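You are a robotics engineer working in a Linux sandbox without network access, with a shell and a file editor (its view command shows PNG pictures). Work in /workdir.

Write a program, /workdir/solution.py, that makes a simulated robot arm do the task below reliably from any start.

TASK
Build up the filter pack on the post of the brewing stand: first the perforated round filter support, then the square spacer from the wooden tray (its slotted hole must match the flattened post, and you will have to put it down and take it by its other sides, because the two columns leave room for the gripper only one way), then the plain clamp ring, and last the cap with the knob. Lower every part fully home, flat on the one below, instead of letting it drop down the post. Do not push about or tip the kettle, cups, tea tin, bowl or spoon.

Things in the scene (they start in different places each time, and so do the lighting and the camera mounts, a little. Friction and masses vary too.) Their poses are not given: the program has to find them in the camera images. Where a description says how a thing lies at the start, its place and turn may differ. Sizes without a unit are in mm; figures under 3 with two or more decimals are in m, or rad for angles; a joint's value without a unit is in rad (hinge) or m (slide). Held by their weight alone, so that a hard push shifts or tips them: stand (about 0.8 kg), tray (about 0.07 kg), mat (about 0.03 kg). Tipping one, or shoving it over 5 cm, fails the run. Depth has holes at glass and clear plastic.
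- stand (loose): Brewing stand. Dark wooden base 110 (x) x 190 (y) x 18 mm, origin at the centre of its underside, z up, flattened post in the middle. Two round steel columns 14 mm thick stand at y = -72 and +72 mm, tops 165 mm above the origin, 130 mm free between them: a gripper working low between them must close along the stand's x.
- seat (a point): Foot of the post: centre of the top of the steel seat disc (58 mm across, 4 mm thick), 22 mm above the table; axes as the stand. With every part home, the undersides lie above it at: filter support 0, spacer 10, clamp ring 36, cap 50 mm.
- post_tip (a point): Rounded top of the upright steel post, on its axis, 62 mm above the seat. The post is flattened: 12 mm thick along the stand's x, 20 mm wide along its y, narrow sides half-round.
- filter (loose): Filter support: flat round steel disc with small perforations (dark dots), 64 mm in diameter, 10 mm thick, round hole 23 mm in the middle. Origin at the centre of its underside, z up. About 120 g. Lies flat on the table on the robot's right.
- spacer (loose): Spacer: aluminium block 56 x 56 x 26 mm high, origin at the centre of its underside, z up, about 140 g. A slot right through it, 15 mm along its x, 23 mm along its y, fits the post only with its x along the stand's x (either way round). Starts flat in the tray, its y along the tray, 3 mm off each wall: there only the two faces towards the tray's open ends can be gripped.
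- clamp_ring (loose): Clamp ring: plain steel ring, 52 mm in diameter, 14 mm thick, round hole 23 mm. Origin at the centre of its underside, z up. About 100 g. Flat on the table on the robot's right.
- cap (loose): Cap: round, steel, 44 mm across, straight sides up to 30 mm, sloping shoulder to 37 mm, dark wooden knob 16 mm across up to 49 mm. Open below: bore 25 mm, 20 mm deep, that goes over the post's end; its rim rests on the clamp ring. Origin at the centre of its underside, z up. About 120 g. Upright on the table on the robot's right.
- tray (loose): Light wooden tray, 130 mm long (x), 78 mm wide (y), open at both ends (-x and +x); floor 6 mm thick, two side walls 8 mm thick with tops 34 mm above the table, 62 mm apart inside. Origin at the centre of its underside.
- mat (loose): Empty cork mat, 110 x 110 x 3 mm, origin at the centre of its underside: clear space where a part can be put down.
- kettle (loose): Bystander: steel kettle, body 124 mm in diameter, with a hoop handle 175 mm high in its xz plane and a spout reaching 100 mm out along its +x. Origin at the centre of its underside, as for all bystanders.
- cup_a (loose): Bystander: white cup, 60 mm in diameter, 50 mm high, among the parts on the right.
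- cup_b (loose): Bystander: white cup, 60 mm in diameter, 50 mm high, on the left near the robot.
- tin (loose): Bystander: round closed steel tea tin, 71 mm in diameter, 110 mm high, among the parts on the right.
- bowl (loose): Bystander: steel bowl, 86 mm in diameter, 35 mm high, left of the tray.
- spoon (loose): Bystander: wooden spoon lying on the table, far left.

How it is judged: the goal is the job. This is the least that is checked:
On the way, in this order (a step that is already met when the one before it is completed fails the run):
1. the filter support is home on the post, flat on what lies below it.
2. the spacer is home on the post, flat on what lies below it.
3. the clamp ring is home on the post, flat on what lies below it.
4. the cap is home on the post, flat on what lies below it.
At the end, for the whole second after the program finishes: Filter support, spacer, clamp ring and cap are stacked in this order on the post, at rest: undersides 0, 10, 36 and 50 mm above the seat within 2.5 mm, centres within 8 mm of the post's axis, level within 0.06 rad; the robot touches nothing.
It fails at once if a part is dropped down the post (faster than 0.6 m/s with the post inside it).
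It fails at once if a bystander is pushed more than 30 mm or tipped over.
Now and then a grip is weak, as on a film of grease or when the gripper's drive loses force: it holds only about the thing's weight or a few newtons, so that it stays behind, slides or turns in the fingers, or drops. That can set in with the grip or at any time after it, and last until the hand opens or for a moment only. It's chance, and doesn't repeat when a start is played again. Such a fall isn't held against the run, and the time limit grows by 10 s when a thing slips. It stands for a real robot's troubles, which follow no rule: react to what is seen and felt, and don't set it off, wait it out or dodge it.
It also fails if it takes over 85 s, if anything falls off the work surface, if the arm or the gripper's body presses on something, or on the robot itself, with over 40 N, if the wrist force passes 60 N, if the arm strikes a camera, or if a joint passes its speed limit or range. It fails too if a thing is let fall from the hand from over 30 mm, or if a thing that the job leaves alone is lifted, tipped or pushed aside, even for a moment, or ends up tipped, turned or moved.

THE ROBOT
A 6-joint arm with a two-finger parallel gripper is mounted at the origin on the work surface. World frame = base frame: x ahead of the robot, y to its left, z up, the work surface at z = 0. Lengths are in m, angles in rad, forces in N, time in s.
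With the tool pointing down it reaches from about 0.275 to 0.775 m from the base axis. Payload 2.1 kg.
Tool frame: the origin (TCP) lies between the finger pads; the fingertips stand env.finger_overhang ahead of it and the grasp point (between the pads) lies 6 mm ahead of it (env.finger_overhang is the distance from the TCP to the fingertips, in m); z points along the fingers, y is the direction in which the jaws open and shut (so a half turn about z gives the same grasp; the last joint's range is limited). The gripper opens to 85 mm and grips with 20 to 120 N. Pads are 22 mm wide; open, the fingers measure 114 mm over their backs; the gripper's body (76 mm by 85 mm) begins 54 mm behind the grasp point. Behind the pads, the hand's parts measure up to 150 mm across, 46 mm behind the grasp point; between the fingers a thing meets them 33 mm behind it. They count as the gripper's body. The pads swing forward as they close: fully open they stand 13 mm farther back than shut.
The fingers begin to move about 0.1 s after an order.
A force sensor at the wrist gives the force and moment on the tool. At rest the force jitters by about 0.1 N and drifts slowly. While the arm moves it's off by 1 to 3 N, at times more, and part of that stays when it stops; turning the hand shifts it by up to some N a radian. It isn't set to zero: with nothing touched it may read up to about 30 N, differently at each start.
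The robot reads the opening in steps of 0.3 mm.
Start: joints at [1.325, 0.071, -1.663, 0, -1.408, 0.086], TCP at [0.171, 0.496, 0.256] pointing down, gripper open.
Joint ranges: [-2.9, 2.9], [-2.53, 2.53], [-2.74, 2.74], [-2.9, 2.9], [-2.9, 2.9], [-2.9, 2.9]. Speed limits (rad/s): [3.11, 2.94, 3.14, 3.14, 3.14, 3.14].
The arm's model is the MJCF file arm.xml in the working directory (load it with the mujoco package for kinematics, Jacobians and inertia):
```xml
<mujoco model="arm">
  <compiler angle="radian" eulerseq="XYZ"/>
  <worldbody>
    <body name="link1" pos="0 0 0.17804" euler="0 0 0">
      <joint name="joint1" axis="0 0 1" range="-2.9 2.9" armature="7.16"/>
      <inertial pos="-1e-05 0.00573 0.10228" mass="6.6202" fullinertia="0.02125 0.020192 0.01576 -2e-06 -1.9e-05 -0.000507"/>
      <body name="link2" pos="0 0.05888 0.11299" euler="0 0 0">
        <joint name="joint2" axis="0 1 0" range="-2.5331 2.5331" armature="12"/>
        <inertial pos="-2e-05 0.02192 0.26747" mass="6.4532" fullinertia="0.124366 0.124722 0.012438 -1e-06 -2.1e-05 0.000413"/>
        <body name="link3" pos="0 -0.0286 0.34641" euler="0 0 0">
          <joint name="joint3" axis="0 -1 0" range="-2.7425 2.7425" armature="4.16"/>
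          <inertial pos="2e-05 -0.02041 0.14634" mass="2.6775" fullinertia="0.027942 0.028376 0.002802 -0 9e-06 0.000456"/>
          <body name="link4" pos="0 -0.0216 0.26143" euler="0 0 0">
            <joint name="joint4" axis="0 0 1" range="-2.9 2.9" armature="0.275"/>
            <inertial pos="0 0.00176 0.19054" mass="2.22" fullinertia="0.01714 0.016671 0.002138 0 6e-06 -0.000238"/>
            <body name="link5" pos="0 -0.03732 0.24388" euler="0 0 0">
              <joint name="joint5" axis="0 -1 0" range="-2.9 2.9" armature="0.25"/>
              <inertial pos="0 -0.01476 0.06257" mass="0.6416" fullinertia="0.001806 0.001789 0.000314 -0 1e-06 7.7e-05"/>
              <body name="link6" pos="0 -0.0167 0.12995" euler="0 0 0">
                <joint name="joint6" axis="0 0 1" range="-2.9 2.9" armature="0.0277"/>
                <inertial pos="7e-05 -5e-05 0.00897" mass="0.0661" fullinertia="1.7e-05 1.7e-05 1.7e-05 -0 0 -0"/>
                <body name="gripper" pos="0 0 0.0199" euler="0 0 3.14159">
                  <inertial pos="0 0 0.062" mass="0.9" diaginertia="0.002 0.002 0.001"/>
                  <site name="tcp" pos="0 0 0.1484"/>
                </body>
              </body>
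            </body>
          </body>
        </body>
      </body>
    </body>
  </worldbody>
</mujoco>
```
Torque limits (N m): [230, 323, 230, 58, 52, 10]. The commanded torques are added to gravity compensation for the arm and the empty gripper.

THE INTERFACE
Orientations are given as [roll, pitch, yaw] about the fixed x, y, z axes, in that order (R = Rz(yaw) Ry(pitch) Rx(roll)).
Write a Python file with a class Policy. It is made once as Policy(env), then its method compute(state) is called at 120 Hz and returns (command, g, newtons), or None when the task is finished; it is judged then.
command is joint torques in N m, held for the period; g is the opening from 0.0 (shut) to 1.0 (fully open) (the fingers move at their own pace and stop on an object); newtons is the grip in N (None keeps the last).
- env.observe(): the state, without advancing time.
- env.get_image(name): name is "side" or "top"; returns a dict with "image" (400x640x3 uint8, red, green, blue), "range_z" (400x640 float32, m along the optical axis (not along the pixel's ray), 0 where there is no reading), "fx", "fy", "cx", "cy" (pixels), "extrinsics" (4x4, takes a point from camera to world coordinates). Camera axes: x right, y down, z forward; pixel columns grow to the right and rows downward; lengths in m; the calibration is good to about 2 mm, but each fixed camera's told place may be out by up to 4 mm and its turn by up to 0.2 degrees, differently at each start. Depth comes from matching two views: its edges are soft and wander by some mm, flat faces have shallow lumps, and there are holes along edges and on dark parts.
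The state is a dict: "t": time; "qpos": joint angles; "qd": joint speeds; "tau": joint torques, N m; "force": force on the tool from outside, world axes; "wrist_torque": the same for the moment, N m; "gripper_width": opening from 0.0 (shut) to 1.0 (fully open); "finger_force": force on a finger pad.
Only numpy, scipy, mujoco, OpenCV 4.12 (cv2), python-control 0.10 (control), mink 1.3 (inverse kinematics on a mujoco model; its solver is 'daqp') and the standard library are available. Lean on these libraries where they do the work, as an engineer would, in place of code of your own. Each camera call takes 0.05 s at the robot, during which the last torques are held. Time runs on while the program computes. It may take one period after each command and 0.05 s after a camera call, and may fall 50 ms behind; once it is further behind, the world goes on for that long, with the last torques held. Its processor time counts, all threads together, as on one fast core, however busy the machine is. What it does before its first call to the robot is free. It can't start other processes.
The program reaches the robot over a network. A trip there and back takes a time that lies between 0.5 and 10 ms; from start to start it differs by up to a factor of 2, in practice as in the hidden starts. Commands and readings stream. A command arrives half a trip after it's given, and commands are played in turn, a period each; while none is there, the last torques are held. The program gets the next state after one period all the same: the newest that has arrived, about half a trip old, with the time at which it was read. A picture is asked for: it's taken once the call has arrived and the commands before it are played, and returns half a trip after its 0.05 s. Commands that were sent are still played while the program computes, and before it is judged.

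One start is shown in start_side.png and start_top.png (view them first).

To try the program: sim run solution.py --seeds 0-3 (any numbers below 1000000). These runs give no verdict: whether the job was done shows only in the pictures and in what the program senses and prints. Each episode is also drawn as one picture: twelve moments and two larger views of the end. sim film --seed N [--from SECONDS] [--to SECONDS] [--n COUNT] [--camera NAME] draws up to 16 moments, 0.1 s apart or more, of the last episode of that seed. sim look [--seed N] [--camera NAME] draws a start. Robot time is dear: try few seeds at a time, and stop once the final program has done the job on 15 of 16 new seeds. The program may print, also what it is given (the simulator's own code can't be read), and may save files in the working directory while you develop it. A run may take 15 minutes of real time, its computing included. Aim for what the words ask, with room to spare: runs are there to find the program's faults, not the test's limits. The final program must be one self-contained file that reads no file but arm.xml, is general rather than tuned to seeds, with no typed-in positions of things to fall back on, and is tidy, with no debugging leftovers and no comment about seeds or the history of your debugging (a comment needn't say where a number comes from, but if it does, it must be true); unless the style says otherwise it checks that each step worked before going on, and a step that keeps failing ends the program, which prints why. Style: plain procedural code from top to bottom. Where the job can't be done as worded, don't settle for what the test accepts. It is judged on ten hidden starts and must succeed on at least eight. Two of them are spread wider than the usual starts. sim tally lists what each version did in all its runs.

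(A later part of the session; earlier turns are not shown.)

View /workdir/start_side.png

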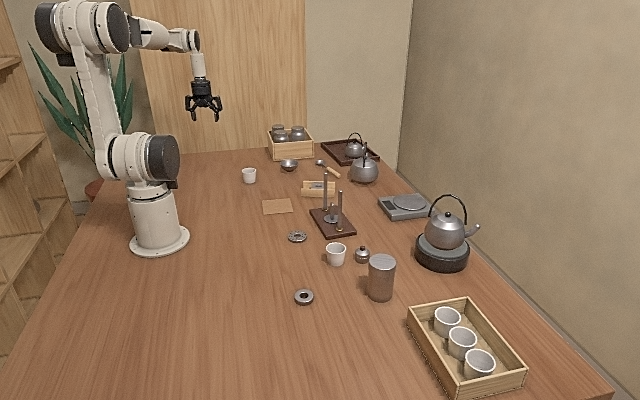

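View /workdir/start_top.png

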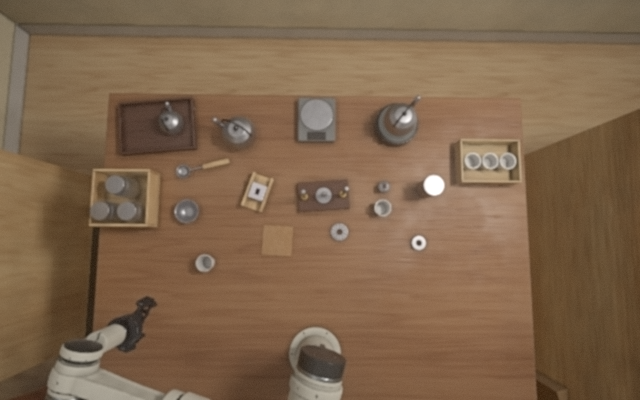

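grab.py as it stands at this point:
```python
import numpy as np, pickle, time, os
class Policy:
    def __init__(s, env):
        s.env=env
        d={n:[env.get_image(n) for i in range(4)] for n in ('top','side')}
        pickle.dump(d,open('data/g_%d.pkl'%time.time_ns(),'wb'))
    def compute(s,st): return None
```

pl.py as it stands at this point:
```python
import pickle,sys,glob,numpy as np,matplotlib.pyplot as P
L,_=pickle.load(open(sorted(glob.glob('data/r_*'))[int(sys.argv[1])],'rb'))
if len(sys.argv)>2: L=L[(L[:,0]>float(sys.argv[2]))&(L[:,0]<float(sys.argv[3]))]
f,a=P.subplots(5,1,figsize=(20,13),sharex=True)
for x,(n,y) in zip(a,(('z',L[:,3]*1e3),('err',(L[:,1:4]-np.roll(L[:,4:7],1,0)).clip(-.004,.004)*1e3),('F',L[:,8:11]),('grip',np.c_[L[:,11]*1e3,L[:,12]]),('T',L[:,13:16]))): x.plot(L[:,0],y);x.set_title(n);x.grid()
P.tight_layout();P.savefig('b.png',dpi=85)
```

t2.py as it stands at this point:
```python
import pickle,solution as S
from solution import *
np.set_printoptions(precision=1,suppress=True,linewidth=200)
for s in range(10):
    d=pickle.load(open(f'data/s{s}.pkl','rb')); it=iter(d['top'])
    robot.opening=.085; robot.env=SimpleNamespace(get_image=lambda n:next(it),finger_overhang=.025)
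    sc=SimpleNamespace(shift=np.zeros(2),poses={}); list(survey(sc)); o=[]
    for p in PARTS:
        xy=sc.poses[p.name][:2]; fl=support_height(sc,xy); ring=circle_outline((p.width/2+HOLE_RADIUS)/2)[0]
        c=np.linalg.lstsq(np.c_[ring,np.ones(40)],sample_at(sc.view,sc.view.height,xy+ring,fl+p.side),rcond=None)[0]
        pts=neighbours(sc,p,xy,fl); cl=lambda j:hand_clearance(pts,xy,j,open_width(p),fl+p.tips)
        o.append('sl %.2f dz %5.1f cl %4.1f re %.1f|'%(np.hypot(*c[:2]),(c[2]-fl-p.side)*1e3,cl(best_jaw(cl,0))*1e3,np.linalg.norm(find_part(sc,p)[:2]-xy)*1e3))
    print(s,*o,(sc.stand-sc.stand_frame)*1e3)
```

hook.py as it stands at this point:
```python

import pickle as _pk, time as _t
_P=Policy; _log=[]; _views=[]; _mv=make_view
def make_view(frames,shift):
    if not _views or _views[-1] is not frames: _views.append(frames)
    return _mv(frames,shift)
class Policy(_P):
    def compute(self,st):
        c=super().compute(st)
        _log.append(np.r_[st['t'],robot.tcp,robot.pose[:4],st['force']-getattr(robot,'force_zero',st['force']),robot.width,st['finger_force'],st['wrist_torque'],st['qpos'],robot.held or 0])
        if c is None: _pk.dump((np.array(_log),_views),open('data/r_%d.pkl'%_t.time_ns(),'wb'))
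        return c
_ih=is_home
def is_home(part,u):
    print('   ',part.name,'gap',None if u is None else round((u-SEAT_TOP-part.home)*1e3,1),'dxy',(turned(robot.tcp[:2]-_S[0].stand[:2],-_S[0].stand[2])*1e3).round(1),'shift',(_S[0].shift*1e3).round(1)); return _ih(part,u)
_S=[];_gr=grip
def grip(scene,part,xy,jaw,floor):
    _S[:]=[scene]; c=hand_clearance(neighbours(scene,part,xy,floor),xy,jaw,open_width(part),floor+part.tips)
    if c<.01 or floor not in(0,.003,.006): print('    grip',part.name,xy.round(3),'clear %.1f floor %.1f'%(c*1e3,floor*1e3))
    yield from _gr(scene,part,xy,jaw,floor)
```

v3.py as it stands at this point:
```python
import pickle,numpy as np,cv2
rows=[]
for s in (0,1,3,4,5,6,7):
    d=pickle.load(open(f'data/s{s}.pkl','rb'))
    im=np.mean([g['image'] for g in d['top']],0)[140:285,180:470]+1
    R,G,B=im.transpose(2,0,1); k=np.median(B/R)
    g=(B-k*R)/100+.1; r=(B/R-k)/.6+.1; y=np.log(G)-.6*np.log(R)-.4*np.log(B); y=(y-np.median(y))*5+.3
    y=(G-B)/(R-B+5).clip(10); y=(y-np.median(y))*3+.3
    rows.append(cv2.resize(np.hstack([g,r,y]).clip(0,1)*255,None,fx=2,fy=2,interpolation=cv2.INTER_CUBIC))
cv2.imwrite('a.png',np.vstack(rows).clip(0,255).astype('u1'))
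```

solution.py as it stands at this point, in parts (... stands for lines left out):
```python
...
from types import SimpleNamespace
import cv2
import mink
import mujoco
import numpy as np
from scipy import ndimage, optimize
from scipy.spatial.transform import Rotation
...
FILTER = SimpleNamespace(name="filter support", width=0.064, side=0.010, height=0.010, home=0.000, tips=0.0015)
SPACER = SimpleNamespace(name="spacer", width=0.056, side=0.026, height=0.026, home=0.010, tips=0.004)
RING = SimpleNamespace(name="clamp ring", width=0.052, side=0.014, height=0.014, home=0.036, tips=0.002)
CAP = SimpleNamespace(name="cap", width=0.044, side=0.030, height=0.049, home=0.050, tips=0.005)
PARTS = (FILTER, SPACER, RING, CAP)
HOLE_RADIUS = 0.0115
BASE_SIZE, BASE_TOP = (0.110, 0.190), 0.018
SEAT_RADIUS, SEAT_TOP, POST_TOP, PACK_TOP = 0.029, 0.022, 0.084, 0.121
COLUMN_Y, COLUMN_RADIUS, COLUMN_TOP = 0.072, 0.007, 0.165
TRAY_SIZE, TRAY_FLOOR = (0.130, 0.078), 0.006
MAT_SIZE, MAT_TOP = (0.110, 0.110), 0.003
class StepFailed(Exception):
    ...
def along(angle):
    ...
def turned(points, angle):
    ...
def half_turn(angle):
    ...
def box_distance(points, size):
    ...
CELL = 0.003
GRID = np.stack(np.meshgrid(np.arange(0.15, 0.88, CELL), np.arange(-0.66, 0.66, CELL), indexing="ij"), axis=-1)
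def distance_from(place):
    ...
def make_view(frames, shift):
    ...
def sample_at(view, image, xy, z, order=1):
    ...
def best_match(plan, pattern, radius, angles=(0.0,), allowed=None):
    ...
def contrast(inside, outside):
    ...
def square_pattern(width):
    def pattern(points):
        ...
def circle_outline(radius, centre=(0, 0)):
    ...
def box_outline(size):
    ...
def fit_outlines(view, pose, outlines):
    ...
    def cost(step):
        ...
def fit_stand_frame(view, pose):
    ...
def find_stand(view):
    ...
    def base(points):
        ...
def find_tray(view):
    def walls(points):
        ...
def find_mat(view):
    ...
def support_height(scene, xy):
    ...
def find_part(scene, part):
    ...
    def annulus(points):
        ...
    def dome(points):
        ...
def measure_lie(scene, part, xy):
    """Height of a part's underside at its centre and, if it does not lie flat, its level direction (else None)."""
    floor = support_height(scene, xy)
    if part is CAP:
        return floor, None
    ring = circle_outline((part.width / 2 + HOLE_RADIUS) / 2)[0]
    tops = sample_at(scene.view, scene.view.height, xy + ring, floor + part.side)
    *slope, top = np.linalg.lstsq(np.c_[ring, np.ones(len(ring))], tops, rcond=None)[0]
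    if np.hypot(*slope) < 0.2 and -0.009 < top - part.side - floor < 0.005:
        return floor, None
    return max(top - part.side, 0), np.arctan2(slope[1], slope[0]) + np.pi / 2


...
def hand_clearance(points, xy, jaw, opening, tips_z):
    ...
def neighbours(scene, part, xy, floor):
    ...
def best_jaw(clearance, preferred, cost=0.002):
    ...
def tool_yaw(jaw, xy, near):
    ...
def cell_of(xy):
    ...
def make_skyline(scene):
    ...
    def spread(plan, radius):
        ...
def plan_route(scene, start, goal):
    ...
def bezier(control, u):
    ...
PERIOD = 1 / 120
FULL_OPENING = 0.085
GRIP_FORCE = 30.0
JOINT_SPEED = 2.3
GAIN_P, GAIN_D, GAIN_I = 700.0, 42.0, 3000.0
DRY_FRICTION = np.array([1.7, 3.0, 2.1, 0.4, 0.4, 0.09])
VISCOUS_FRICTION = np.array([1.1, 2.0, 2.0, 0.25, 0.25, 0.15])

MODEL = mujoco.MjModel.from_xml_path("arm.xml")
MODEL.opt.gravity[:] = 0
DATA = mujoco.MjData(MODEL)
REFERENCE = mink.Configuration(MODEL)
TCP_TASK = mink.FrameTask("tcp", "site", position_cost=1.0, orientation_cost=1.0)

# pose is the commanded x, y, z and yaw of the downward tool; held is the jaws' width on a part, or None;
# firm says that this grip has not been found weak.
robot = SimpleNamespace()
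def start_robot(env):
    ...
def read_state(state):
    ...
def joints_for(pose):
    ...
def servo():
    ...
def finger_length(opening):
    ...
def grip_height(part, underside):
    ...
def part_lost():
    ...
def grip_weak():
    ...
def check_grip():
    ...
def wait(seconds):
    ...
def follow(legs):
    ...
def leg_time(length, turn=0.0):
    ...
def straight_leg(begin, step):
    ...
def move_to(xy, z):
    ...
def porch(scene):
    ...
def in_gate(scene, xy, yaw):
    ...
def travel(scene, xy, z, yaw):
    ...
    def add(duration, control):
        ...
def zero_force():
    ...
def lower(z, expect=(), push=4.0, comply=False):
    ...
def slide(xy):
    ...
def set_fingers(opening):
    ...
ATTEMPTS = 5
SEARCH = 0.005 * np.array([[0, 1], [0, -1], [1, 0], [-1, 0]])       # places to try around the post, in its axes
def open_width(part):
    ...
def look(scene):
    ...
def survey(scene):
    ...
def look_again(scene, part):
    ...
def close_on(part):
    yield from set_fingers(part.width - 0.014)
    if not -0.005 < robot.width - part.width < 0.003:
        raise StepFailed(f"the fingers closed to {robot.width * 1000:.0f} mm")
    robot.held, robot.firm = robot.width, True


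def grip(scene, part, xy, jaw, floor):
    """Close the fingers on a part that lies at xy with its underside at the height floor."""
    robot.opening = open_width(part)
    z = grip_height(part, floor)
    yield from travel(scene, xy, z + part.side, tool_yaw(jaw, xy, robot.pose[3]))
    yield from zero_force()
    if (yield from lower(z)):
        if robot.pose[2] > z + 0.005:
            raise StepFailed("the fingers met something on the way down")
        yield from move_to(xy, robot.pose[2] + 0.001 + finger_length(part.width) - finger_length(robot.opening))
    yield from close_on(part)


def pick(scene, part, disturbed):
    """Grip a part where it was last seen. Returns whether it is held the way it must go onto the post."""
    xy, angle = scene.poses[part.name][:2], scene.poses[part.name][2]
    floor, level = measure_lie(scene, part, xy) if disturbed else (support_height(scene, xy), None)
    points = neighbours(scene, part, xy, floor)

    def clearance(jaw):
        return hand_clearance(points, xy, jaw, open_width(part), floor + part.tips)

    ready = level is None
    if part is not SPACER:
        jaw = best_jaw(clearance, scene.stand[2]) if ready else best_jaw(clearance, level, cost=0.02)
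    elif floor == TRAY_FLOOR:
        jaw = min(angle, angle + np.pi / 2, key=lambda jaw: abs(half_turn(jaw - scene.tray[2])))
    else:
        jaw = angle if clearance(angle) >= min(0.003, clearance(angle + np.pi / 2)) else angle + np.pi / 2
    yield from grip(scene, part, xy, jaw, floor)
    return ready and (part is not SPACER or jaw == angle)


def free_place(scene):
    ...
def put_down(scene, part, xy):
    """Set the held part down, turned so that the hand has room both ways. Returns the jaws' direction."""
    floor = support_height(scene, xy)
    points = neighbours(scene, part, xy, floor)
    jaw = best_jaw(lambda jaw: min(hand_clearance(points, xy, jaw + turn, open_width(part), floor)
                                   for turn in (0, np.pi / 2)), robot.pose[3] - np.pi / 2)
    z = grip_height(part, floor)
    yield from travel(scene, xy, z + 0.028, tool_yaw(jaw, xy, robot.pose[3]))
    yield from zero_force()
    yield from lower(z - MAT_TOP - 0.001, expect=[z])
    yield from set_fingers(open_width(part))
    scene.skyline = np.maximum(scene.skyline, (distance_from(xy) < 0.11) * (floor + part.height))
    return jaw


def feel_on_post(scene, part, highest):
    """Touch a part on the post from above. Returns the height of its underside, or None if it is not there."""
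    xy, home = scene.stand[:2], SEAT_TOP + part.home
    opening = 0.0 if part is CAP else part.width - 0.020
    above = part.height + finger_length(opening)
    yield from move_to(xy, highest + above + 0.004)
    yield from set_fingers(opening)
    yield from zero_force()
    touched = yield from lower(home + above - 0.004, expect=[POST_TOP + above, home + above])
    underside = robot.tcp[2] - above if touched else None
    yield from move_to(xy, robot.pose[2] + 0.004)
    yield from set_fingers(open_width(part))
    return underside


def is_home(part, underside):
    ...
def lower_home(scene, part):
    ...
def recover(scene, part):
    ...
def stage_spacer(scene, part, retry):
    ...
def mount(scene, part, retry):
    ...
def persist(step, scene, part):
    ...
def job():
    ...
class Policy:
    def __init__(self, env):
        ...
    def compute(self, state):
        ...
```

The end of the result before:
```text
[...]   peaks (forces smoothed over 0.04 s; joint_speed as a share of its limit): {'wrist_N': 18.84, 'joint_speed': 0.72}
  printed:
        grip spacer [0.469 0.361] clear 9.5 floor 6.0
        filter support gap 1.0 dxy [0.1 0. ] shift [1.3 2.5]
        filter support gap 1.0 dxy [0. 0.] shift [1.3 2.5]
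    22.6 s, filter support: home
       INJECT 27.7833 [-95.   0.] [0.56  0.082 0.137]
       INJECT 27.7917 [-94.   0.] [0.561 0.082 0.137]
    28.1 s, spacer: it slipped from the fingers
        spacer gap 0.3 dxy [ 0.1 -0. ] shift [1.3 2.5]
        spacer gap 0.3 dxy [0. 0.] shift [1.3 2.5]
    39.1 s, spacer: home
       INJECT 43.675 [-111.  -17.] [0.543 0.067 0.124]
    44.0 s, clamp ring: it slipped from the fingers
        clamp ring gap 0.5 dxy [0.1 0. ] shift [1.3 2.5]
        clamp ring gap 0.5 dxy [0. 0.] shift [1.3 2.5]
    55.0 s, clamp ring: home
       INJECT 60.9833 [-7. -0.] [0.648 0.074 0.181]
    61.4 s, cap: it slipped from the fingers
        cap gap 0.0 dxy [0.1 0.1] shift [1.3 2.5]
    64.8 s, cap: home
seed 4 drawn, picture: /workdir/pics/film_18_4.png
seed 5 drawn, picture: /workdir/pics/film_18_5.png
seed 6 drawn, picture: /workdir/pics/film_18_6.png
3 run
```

```bash
cd /workdir; python - <<'E'
s=open('solution.py').read()
def rep(a,b):
    global s
    assert s.count(a)==1,a
    s=s.replace(a,b)
i=s.index('def grip(scene');j=s.index('def pick(')
s=s[:i]+'''def grip(scene, part, xy, jaw, floor, probe=False):
    """Close the fingers on a part that lies at xy with its underside at the height floor.

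    With probe, the open fingertips first feel as far down as closing will swing them.
    """
    robot.opening = open_width(part)
    z = grip_height(part, floor)
    swing = finger_length(part.width) - finger_length(robot.opening)
    yield from travel(scene, xy, z + part.side + (0.008 if probe else 0), tool_yaw(jaw, xy, robot.pose[3]))
    yield from zero_force()
    if (yield from lower(z - swing if probe else z)):
        z_free = robot.pose[2] + swing + 0.001
        if z_free > z + part.side - part.tips - 0.002:
            raise StepFailed("the fingers met something on the way down")
        yield from move_to(xy, z_free)
    elif probe:
        yield from move_to(xy, z)
    yield from close_on(part)


'''+s[j:]
rep('yield from grip(scene, part, xy, jaw, floor)\n','yield from grip(scene, part, xy, jaw, floor, probe=disturbed)\n')
rep('< 0.2 and -0.009 < top - part.side - floor < 0.005','< 0.28 and -0.009 < top - part.side - floor < 0.004')
rep('MODEL.opt.gravity[:] = 0\n','MODEL.opt.gravity[:] = 0                # the robot compensates gravity itself\nMODEL.jnt_range[:] *= 0.98              # keeps the reference off the stops\n')
rep('< 2.6]','< 2.5]')
rep('''    else:
        yield from set_fingers(open_width(part))
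        if at_post''','''    else:
        yield from move_to(robot.pose[:2], robot.pose[2] + 0.002)
        yield from set_fingers(open_width(part))
        if at_post''')
open('solution.py','w').write(s)
E
awk 'length>120' solution.py; wc -l solution.py; sed -n 130,290p solution.py; sim run solution.py --seeds 100-107
```

```text
867 solution.py


def square_pattern(width):
    def pattern(points):
        distance = box_distance(points, (width, width))
        around = (distance > 0.002) & (distance < 0.013)
        return [contrast(distance < 0, around & (sign * points[..., axis] > width / 2))
                for axis in (0, 1) for sign in (-1, 1)]
    return pattern


def circle_outline(radius, centre=(0, 0)):
    normals = along(np.linspace(0, 2 * np.pi, 40, endpoint=False)).T
    return centre + radius * normals, normals


def box_outline(size):
    normals = np.repeat([[1, 0], [0, 1], [-1, 0], [0, -1]], 10, axis=0)
    sideways = np.tile(np.linspace(-0.75, 0.75, 10), 4)[:, None] * normals[:, ::-1]
    return (normals + sideways) * np.asarray(size) / 2, normals


def fit_outlines(view, pose, outlines):
    """Refine x, y, angle so that each image falls most steeply across its (image, z, outline)."""
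    scale = np.array([0.002, 0.002, 0.04])

    def cost(step):
        x, y, angle = pose + step * scale
        total = 0
        for image, z, (points, normals) in outlines:
            pairs = turned([points - 0.002 * normals, points + 0.002 * normals], angle) + [x, y]
            inner, outer = sample_at(view, image, pairs, z, order=3)
            total -= np.mean(np.arcsinh((inner - outer) / 0.05))
        return total + 1e-4 * step[2] ** 2

    simplex = np.vstack([np.zeros(3), np.eye(3)])
    fit = optimize.minimize(cost, np.zeros(3), method="Nelder-Mead",
                            options=dict(initial_simplex=simplex, xatol=0.03, fatol=1e-3, maxfev=120))
    return pose + fit.x * scale


def fit_stand_frame(view, pose):
    """Refine the stand's pose from its base and its columns' tops, which stay in view as the pack grows."""
    base = [(image, BASE_TOP, box_outline(BASE_SIZE)) for image in (-4 * view.yellow, 30 * view.height)]
    tops = [(view.shine, COLUMN_TOP, circle_outline(COLUMN_RADIUS, (0, y))) for y in (-COLUMN_Y, COLUMN_Y)]
    return fit_outlines(view, fit_outlines(view, pose, base), base[:1] + tops)


def find_stand(view):
    """x, y of the bare seat and the direction of the stand's x, pointing away from the robot."""
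    def base(points):
        distance = box_distance(points, BASE_SIZE)
        return [contrast(distance < 0, (distance > 0.002) & (distance < 0.015))]

    plan = np.exp(-((sample_at(view, view.height, GRID, BASE_TOP) - BASE_TOP) / 0.008) ** 2)
    pose, score = best_match(plan, base, 0.125, np.arange(0, np.pi, 0.13))
    if score < 0.35:
        raise StepFailed("the stand is not to be seen")
    pose = fit_stand_frame(view, pose)
    centre = fit_outlines(view, pose, [(view.shine, SEAT_TOP, circle_outline(SEAT_RADIUS))])[:2]
    bearing = np.arctan2(centre[1], centre[0])
    return np.r_[centre, bearing + half_turn(pose[2] - bearing)]


def find_tray(view):
    def walls(points):
        distance = box_distance(np.abs(points) - [0, 0.035], (TRAY_SIZE[0], 0.008))
        around = box_distance(points, TRAY_SIZE)
        mouths = box_distance(np.abs(points) - [0.058, 0], (0.014, 0.044))
        return [contrast(distance < 0, (around > 0.005) & (around < 0.015)), contrast(distance < 0, mouths < 0)]

    plan = np.exp(-((sample_at(view, view.height, GRID, 0.03) - 0.028) / 0.012) ** 2)
    pose, score = best_match(plan, walls, 0.09, np.arange(0, np.pi, 0.13))
    if score < 0.35:
        raise StepFailed("the tray is not to be seen")
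    return pose


def find_mat(view):
    flat = cv2.blur(sample_at(view, view.height, GRID, MAT_TOP), (5, 5))
    flat = ndimage.minimum_filter(np.abs(flat) < 0.010, 3)
    plan = np.clip(sample_at(view, view.yellow, GRID, MAT_TOP), -0.02, 0.08) * flat
    pose, score = best_match(plan, square_pattern(MAT_SIZE[0]), 0.093, np.arange(0, np.pi / 2, 0.2),
                             ndimage.minimum_filter(flat, 23))
    if score < 0.005:
        raise StepFailed("the mat is not to be seen")
    return pose


def support_height(scene, xy):
    """Height of the surface that a part at xy lies on."""
    for pose, size, top in ((scene.stand, BASE_SIZE, BASE_TOP), (scene.tray, TRAY_SIZE, TRAY_FLOOR),
                            (scene.mat, MAT_SIZE, MAT_TOP)):
        if box_distance(turned(xy - pose[:2], -pose[2]), size) < 0:
            return top
    return 0.0


def find_part(scene, part):
    """x, y and direction of the x axis of a part that lies somewhere off the post."""
    view, radius = scene.view, part.width / 2
    height = cv2.blur(sample_at(view, view.height, GRID, part.side), (3, 3))
    highest = ndimage.maximum_filter(height, round(0.55 * part.width / CELL))
    allowed = (distance_from(scene.stand) > 0.042) & (distance_from((0, 0)) < 0.82)
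    leaning = 0.0
    if part.name in scene.poses:
        # It is where it was last seen or where something new lies. After a fall it may lean on something.
        risen = cv2.blur(sample_at(view, view.height - scene.first_height, GRID, part.side), (13, 13)) > 0.003
        allowed &= risen | (distance_from(scene.poses[part.name]) < 0.035)
        for name, pose in scene.poses.items():
            if name != part.name:
                allowed &= distance_from(pose) > 0.025
        leaning = 0.025

    def annulus(points):
        r = np.linalg.norm(points, axis=-1)
        rim = (r > radius - 0.006) & (r < radius - 0.001)
        return [contrast(rim, (r > radius + 0.002) & (r < radius + 0.007)), contrast(rim, r < 0.006)]

    def dome(points):
        r = np.linalg.norm(points, axis=-1)
        return [contrast(r < radius - 0.006, (r > radius + 0.003) & (r < radius + 0.009))]

    if part is SPACER:
        grey = np.clip(sample_at(view, view.grey, GRID, part.side) / 0.8, 0, 1)
        plan = grey * np.interp(height, [0.015, 0.022, 0.038 + leaning, 0.045 + leaning], [0, 1, 1, 0])
        pose, score = best_match(plan, square_pattern(part.width), 0.054, np.arange(0, np.pi / 2, 0.2),
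                                 allowed & (highest < 0.042 + leaning))
    elif part is CAP:
        pose, score = best_match(np.clip(height / 0.040, 0, 1), dome, 0.033,
                                 allowed=allowed & (highest > 0.034) & (highest < 0.058 + leaning))
    else:
        shine = sample_at(view, view.shine, GRID, part.side)
        plan = np.clip(shine / np.maximum(cv2.blur(ndimage.maximum_filter(shine, 9), (9, 9)), 0.3), 0, 1)
        pose, score = best_match(plan, annulus, 0.042,
                                 allowed=allowed & (highest > 0.005) & (highest < 0.026 + leaning))
    if score < 0.15:
        raise StepFailed(f"the {part.name} is not to be seen")

    outline = box_outline((part.width, part.width)) if part is SPACER else circle_outline(radius)
    top = support_height(scene, pose[:2]) + part.side
    outlines = [(view.grey if part is CAP else view.shine, top, outline)]
    if part is FILTER or part is RING:
        outlines.append((-view.shine, top, circle_outline(HOLE_RADIUS)))
    pose = fit_outlines(view, pose, outlines)
    if part is SPACER:
        # The slot shows dark farther out along the spacer's y than along its x.
        cross = pose[:2] + turned(0.010 * np.array([[[1, 0], [-1, 0]], [[0, 1], [0, -1]]]), pose[2])
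        on_x, on_y = sample_at(view, view.light, cross, top).mean(axis=1)
        if on_x < on_y:
            pose[2] += np.pi / 2
    return pose


def measure_lie(scene, part, xy):
    """Height of a part's underside at its centre and, if it does not lie flat, its level direction (else None)."""
    floor = support_height(scene, xy)
    if part is CAP:
        return floor, None
    ring = circle_outline((part.width / 2 + HOLE_RADIUS) / 2)[0]
    tops = sample_at(scene.view, scene.view.height, xy + ring, floor + part.side)
seed 100: ran (52.96 s, 1.12 s of it while the program computed)
  peaks (forces smoothed over 0.04 s; joint_speed as a share of its limit): {'wrist_N': 11.99, 'joint_speed': 0.79}
  printed:
    25.4 s, filter support: home
    33.9 s, spacer: home
    41.8 s, clamp ring: home
    51.0 s, cap: home
seed 101: ran (65.91 s, 1.54 s of it while the program computed)
  peaks (forces smoothed over 0.04 s; joint_speed as a share of its limit): {'wrist_N': 12.3, 'joint_speed': 0.73}
  printed:
    3.2 s, spacer: the fingers met something on the way down
    9.9 s, spacer: the grip went weak
    38.8 s, filter support: home
    48.2 s, spacer: home
    55.0 s, clamp ring: home
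    64.0 s, cap: home
seed 102: ran (51.09 s, 1.19 s of it while the program computed)
  peaks (forces smoothed over 0.04 s; joint_speed as a share of its limit): {'wrist_N': 13.97, 'joint_speed': 0.72}
  printed:
    22.5 s, filter support: home
    32.1 s, spacer: home
    41.0 s, clamp ring: home
    49.1 s, cap: home
seed 103: ran (52.35 s, 1.12 s of it while the program computed)
  peaks (forces smoothed over 0.04 s; joint_speed as a share of its limit): {'wrist_N': 16.87, 'joint_speed': 0.73}
  printed:
    21.8 s, filter support: home
    31.6 s, spacer: home
    42.7 s, clamp ring: home
    50.4 s, cap: home
seed 104: ran (49.71 s, 1.12 s of it while the program computed)
  peaks (forces smoothed over 0.04 s; joint_speed as a share of its limit): {'wrist_N': 18.45, 'joint_speed': 0.72}
  printed:
    22.0 s, filter support: home
    31.7 s, spacer: home
    39.0 s, clamp ring: home
    47.8 s, cap: home
seed 105: ran (51.08 s, 1.07 s of it while the program computed)
  peaks (forces smoothed over 0.04 s; joint_speed as a share of its limit): {'wrist_N': 12.3, 'joint_speed': 0.72}
  printed:
    22.2 s, filter support: home
    31.8 s, spacer: home
    39.8 s, clamp ring: home
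    49.1 s, cap: home
seed 106: ran (53.36 s, 1.1 s of it while the program computed)
  peaks (forces smoothed over 0.04 s; joint_speed as a share of its limit): {'wrist_N': 17.59, 'joint_speed': 0.72}
  printed:
    21.6 s, filter support: home
    30.5 s, spacer: home
    33.5 s, clamp ring: it slipped from the fingers
    43.2 s, clamp ring: home
    51.4 s, cap: home
seed 107: ran (54.38 s, 1.11 s of it while the program computed)
  peaks (forces smoothed over 0.04 s; joint_speed as a share of its limit): {'wrist_N': 18.09, 'joint_speed': 0.73}
  printed:
    21.9 s, filter support: home
    31.0 s, spacer: home
    38.6 s, clamp ring: home
    42.2 s, cap: it slipped from the fingers
    52.5 s, cap: home
seed 100 drawn, picture: /workdir/pics/film_26_100.png
seed 101 drawn, picture: /workdir/pics/film_26_101.png
seed 102 drawn, picture: /workdir/pics/film_26_102.png
seed 103 drawn, picture: /workdir/pics/film_26_103.png
seed 104 drawn, picture: /workdir/pics/film_26_104.png
seed 105 drawn, picture: /workdir/pics/film_26_105.png
seed 106 drawn, picture: /workdir/pics/film_26_106.png
seed 107 drawn, picture: /workdir/pics/film_26_107.png
8 run
```

```bash
cd /workdir; sim film --seed 101 --from 2.5 --to 11.5 --n 12; rm -f data/g_*; sim run grab.py --seeds 101 | head -1; mv data/g_* data/s10.pkl; sed -i 's/for s in range(10)/for s in [10]/; s/,.slot %.2f.%S.slot//' tp.py;  python tp.py; sed -i 's/range(10)/[10]/' t2.py; echo 'print(sc.tray*1e3,sc.poses["spacer"]*1e3)' >> t2.py; python t2.py; sim tally | tail -4; ls pics | grep 101
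```

View /workdir/a.png

```text
picture: /workdir/pics/part_1_101.png
seed 101: ran (1.72 s)
10 0.07 1.42 0.645/0.272 0.832/0.426 0.047/0.008 0.453/0.203 0.527/0.347 0.581/0.330 0.732/0.334 [ 0.6735 -0.1203  0.0702] dyaw 0.044
10 sl 0.10 dz  -0.9 cl 30.0 re 0.0| sl 0.08 dz  -2.6 cl  9.9 re 0.0| sl 0.20 dz  -4.6 cl 30.0 re 0.0| sl 0.31 dz  -2.9 cl  8.4 re 0.0| [ 0.4 -0.6 -0.4]
[ 465.  237. 2990.] [ 476.8  232.9 1462.8]
version 4, dev.py: 3 runs, on seeds 0-2; peak wrist force 21 N, highest fall 10 mm, largest shift of a thing to be left alone 0 mm
version 5, dev.py: 1 runs, on seeds 3; peak wrist force 16 N, highest fall 0 mm, largest shift of a thing to be left alone 0 mm
version 6, dev.py: 3 runs, on seeds 4-6; peak wrist force 19 N, highest fall 64 mm, largest shift of a thing to be left alone 0 mm
version 7, solution.py as it stands: 8 runs, on seeds 100-107; peak wrist force 18 N, highest fall 4 mm, largest shift of a thing to be left alone 0 mm
film_26_101.png
part_1_101.png
```

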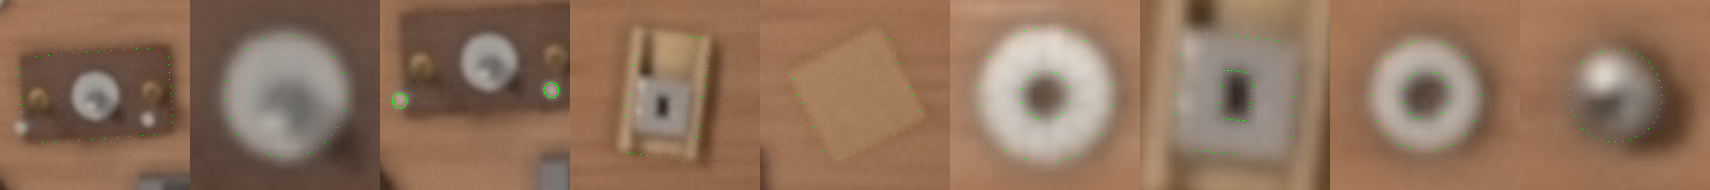

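View /workdir/pics/part_1_101.png

```bash
cd /workdir; cat > inj3.py <<'E'
def mount(scene,part,retry):
    print(scene.shift); return; yield
E
cat solution.py hook.py inj3.py > dev.py; rm -f data/r_*; sim run dev.py --seeds 101; python pl.py 0 0 12
```

View /workdir/b.png

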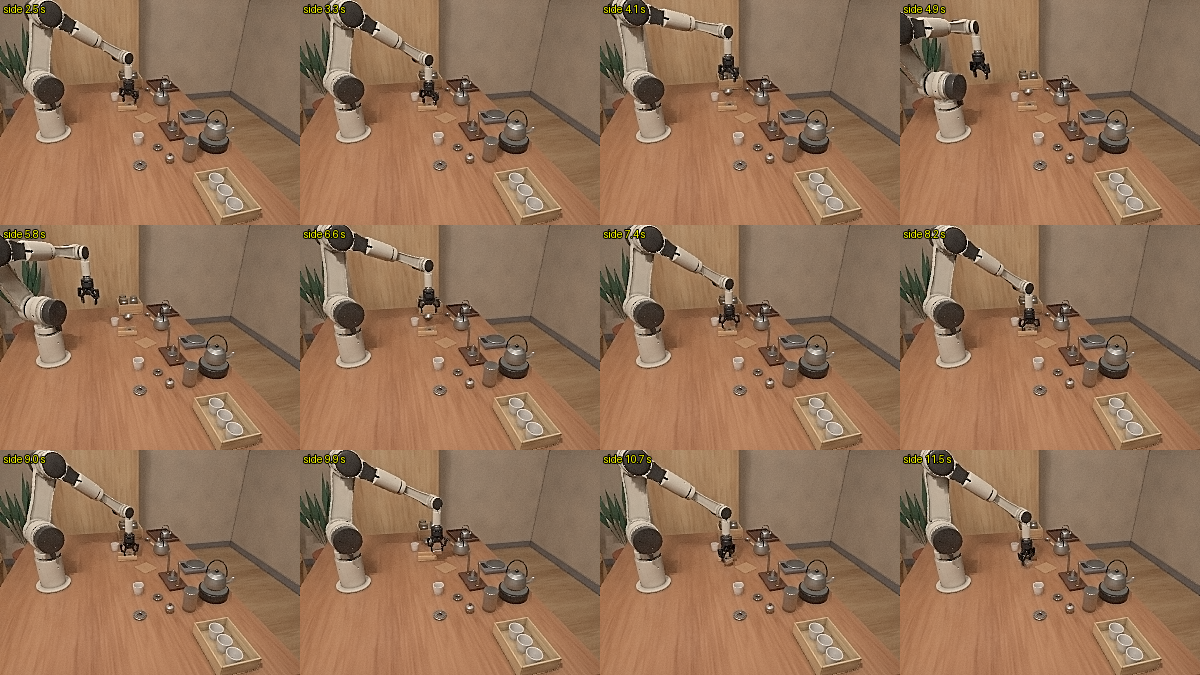

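```text
seed 101: stopped at 0.22 s: the program stopped with an error, or used up its computing time (0.22 s)
  peaks (forces smoothed over 0.04 s; joint_speed as a share of its limit): {'wrist_N': 0.02, 'joint_speed': 0.0}
  printed:
    Traceback (most recent call last):
      File "/workdir/dev.py", line 876, in compute
        c=super().compute(st)
      File "/workdir/dev.py", line 867, in compute
        return next(self.commands, None)
      File "/workdir/dev.py", line 850, in job
        yield from persist(stage_spacer, scene, SPACER)
      File "/workdir/dev.py", line 840, in persist
        return (yield from step(scene, part, attempt > 0))
                ^^^^^^^^^^^^^^^^^^^^^^^^^^^^^^^^^^^^^^^^^
      File "/workdir/dev.py", line 802, in stage_spacer
        yield from pick(scene, part, retry)
      File "/workdir/dev.py", line 697, in pick
        yield from grip(scene, part, xy, jaw, floor, probe=disturbed)
                   ~~~~^^^^^^^^^^^^^^^^^^^^^^^^^^^^^^^^^^^^^^^^^^^^^^
    TypeError: grip() got an unexpected keyword argument 'probe'
1 run
Traceback (most recent call last):
  File "/workdir/pl.py", line 2, in <module>
    L,_=pickle.load(open(sorted(glob.glob('data/r_*'))[int(sys.argv[1])],'rb'))
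                         ~~~~~~~~~~~~~~~~~~~~~~~~~~~~~^^^^^^^^^^^^^^^^^^
IndexError: list index out of range
```

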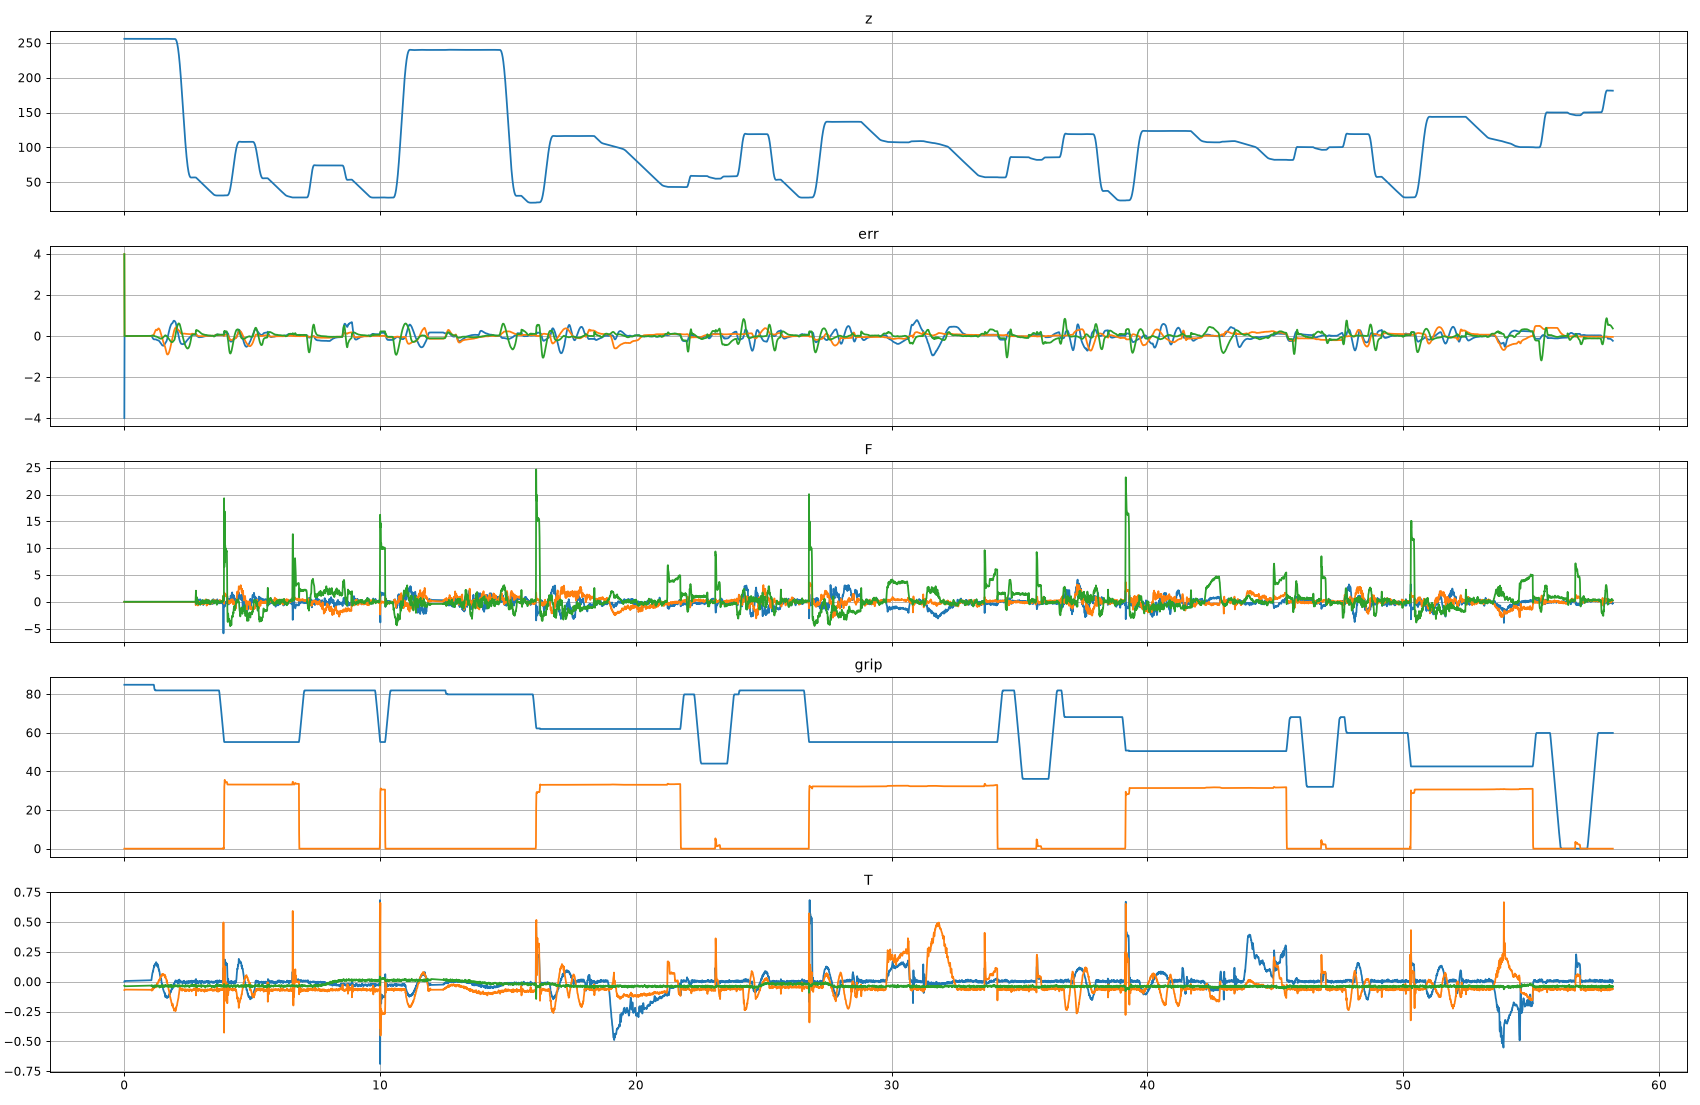

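```bash
cd /workdir; sed -i 's/def grip(scene,part,xy,jaw,floor)/def grip(scene,part,xy,jaw,floor,probe=False)/; s/_gr(scene,part,xy,jaw,floor)/_gr(scene,part,xy,jaw,floor,probe)/' hook.py
cat solution.py hook.py inj3.py > dev.py; sim run dev.py --seeds 101; python pl.py 0 0 12
```

View /workdir/b.png

```text
seed 101: ran (27.87 s, 1.62 s of it while the program computed)
  peaks (forces smoothed over 0.04 s; joint_speed as a share of its limit): {'wrist_N': 11.25, 'joint_speed': 0.72}
  printed:
        grip spacer [0.474 0.23 ] clear -8.2 floor 6.0
    3.1 s, spacer: the fingers met something on the way down
        grip spacer [0.473 0.229] clear -8.3 floor 6.0
    7.5 s, spacer: the fingers met something on the way down
        grip spacer [0.472 0.228] clear -7.9 floor 6.0
    11.8 s, spacer: the fingers met something on the way down
        grip spacer [0.477 0.233] clear 8.6 floor 6.0
    [-8.86428375e-04 -3.81661756e-05]
    25.6 s, filter support: home
    [-8.86428375e-04 -3.81661756e-05]
    25.6 s, spacer: home
    [-8.86428375e-04 -3.81661756e-05]
    25.6 s, clamp ring: home
    [-8.86428375e-04 -3.81661756e-05]
    25.6 s, cap: home
seed 101 drawn, picture: /workdir/pics/film_29_101.png
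1 run
```

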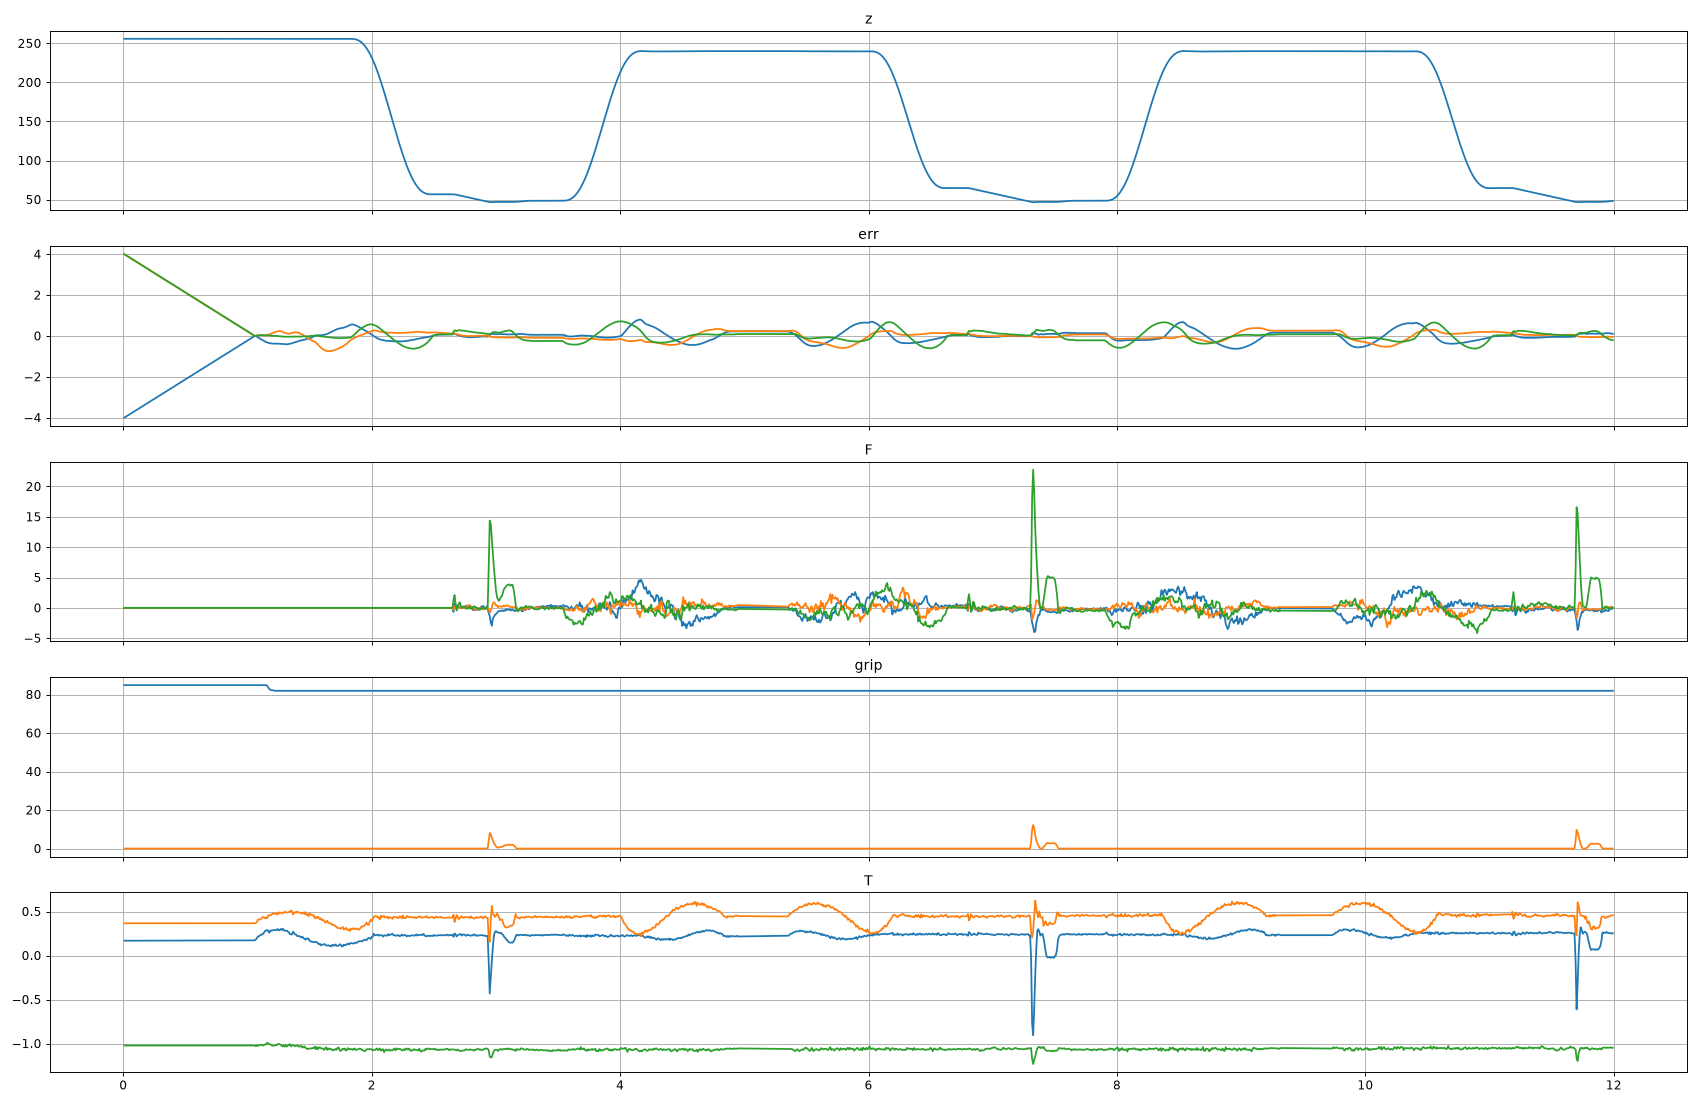

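```bash
cd /workdir; cat > t3.py <<'E'
import pickle,glob,sys,solution as S
from solution import *
from multiprocessing import Pool
np.set_printoptions(precision=1,suppress=True,linewidth=200)
def sv(fr):
    it=iter(fr); robot.opening=.085; robot.env=SimpleNamespace(get_image=lambda n:next(it),finger_overhang=.025)
    sc=SimpleNamespace(shift=np.zeros(2),poses={}); list(survey(sc)); return np.array([sc.stand,sc.tray,sc.mat,*sc.poses.values()])
def one(s):
    d=pickle.load(open(f'data/s{s}.pkl','rb'))['top']; ref=sv(d); sets=[[f]*4 for f in d]
    for g in ((.6,.6,.6),(1.25,1.25,1.25),(.9,1,1.12),(1.08,1,.9)): sets.append([dict(f,image=(f['image']*np.array(g)).clip(0,255).astype('u1')) for f in d])
    if s==10: sets+=pickle.load(open('data/k101.pkl','rb'))[1][:4]
    A=np.array([sv(x) for x in sets])
    return s,np.linalg.norm(A[...,:2]-ref[:,:2],axis=-1).max(0)*1e3,'spacer-tray deg',np.degrees(half_turn(A[:,4,2]+np.pi/2-A[:,1,2]))
for r in Pool(4).map(one,range(11)): print(*r)
E
cp data/r_* data/k101.pkl; export OPENBLAS_NUM_THREADS=1; python t3.py
python - <<'E'
s=open('solution.py').read()
def rep(a,b):
    global s
    assert s.count(a)==1,a
    s=s.replace(a,b)
rep('''def fit_outlines(view, pose, outlines):
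    """Refine x, y, angle so that each image falls most steeply across its (image, z, outline)."""''','''def fit_outlines(view, pose, outlines, turns=(0.0,)):
    """Refine x, y, angle so that each image falls most steeply across its (image, z, outline).

    The fit is started once for each of the turns, and the best one is kept.
    """''')
i=s.index('    simplex = np.vstack');j=s.index('def fit_stand_frame')
s=s[:i]+'''    fits = []
    for turn in turns:
        simplex = np.vstack([np.zeros(3), np.eye(3)]) + [0, 0, turn / scale[2]]
        fits.append(optimize.minimize(cost, simplex[0], method="Nelder-Mead",
                                      options=dict(initial_simplex=simplex, xatol=0.03, fatol=1e-3, maxfev=120)))
    return pose + min(fits, key=lambda fit: fit.fun).x * scale


'''+s[j:]
rep('''    pose = fit_outlines(view, pose, outlines)
''','''    pose = fit_outlines(view, pose, outlines, np.pi / 8 * np.arange(4 if part is SPACER else 1))
''')
open('solution.py','w').write(s)
E
echo after; python t3.py
```

```text
0 [0.1 4.2 3.  0.1 0.1 0.1 0.7] spacer-tray deg [-2.2 -3.  -2.8 -1.8 -3.  -3.  -3.2 -3. ]
1 [0.2 4.2 3.  0.2 0.3 0.1 0.2] spacer-tray deg [-1.8 -1.8 -1.6 -1.6 -1.7 -1.7 -1.8 -1.9]
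2 [0.1 4.2 3.  0.1 7.  0.1 0.4] spacer-tray deg [  3.5 -88.7   2.8   3.9   4.1 -87.6   4.1   4.1]
3 [0.1 3.  3.  0.2 3.2 0.1 0.6] spacer-tray deg [-2.1 -3.  -2.3 -2.4 -2.3 -2.1  0.4 -2.3]
4 [0.2 0.  3.  0.1 0.1 0.1 0.7] spacer-tray deg [-0.7 -0.7 -0.6 -1.5 -0.9 -0.8 -1.2 -0.8]
5 [0.2 3.  3.  0.1 0.7 0.1 0.7] spacer-tray deg [-0.7 -0.7  0.2  0.2 -0.7 -0.9 -0.3  0.2]
6 [  0.1   3.  385.2   0.1   5.1   0.    0.6] spacer-tray deg [-0.2 56.5 -0.   0.1 -0.  -0.1  0.  -0.1]
7 [0.  0.  3.  0.1 0.1 0.1 0.3] spacer-tray deg [ 0.9  0.9  0.8 -0.4  0.8  0.9  0.6  0.9]
8 [0.1 4.2 4.2 0.1 0.1 0.1 0.8] spacer-tray deg [-0.4 -0.1  0.4  0.4  0.7  0.7  0.7  0.6]
9 [0.1 3.  0.  0.1 0.2 0.1 0.3] spacer-tray deg [0.7 1.4 1.7 0.8 0.8 0.8 0.8 0.8]
10 [0.1 6.  3.  0.1 6.5 0.1 0.1] spacer-tray deg [ 3.1  3.5 57.9  1.8 48.5  2.2  2.1 56.2 59.6 56.2 52.4  2.1]
after
0 [0.1 4.2 3.  0.1 0.1 0.1 0.7] spacer-tray deg [-2.2 -3.  -2.8 -1.8 -3.  -3.  -3.2 -3. ]
1 [0.2 4.2 3.  0.2 0.3 0.1 0.2] spacer-tray deg [-1.8 -1.8 -1.6 -1.7 -1.7 -1.7 -1.7 -1.8]
2 [0.1 4.2 3.  0.1 7.  0.1 0.4] spacer-tray deg [  3.5   2.9   2.8   3.9   4.1 -87.6   4.1   4.1]
3 [0.1 3.  3.  0.2 0.2 0.1 0.6] spacer-tray deg [-2.1 -3.  -2.3 -2.4 -2.3 -2.1 -3.2 -2.3]
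4 [0.2 0.  3.  0.1 0.1 0.1 0.7] spacer-tray deg [-0.7 -0.7 -0.7 -1.5 -0.9 -0.8 -1.2 -0.8]
5 [0.2 3.  3.  0.1 0.7 0.1 0.7] spacer-tray deg [-0.7 -0.6  0.2  0.2 -0.7 -0.9 -0.3  0.2]
6 [  0.1   3.  385.2   0.1   0.1   0.    0.6] spacer-tray deg [-0.3 -0.  -0.1  0.2 -0.  -0.1  0.  -0. ]
7 [0.  0.  3.  0.1 0.1 0.1 0.3] spacer-tray deg [ 0.9  0.9  0.8 -0.4  0.8  0.9  0.6  0.9]
8 [0.1 4.2 4.2 0.1 0.1 0.1 0.8] spacer-tray deg [-0.4 -0.1  0.4  0.4  0.7  0.7  0.7  0.6]
9 [0.1 3.  0.  0.1 0.2 0.1 0.3] spacer-tray deg [0.6 1.4 1.7 0.8 0.8 0.8 0.8 0.8]
10 [0.1 6.  3.  0.1 0.3 0.1 0.1] spacer-tray deg [3.1 3.5 1.9 2.2 2.  2.2 2.2 2.2 2.1 1.9 2.  2.2]
```

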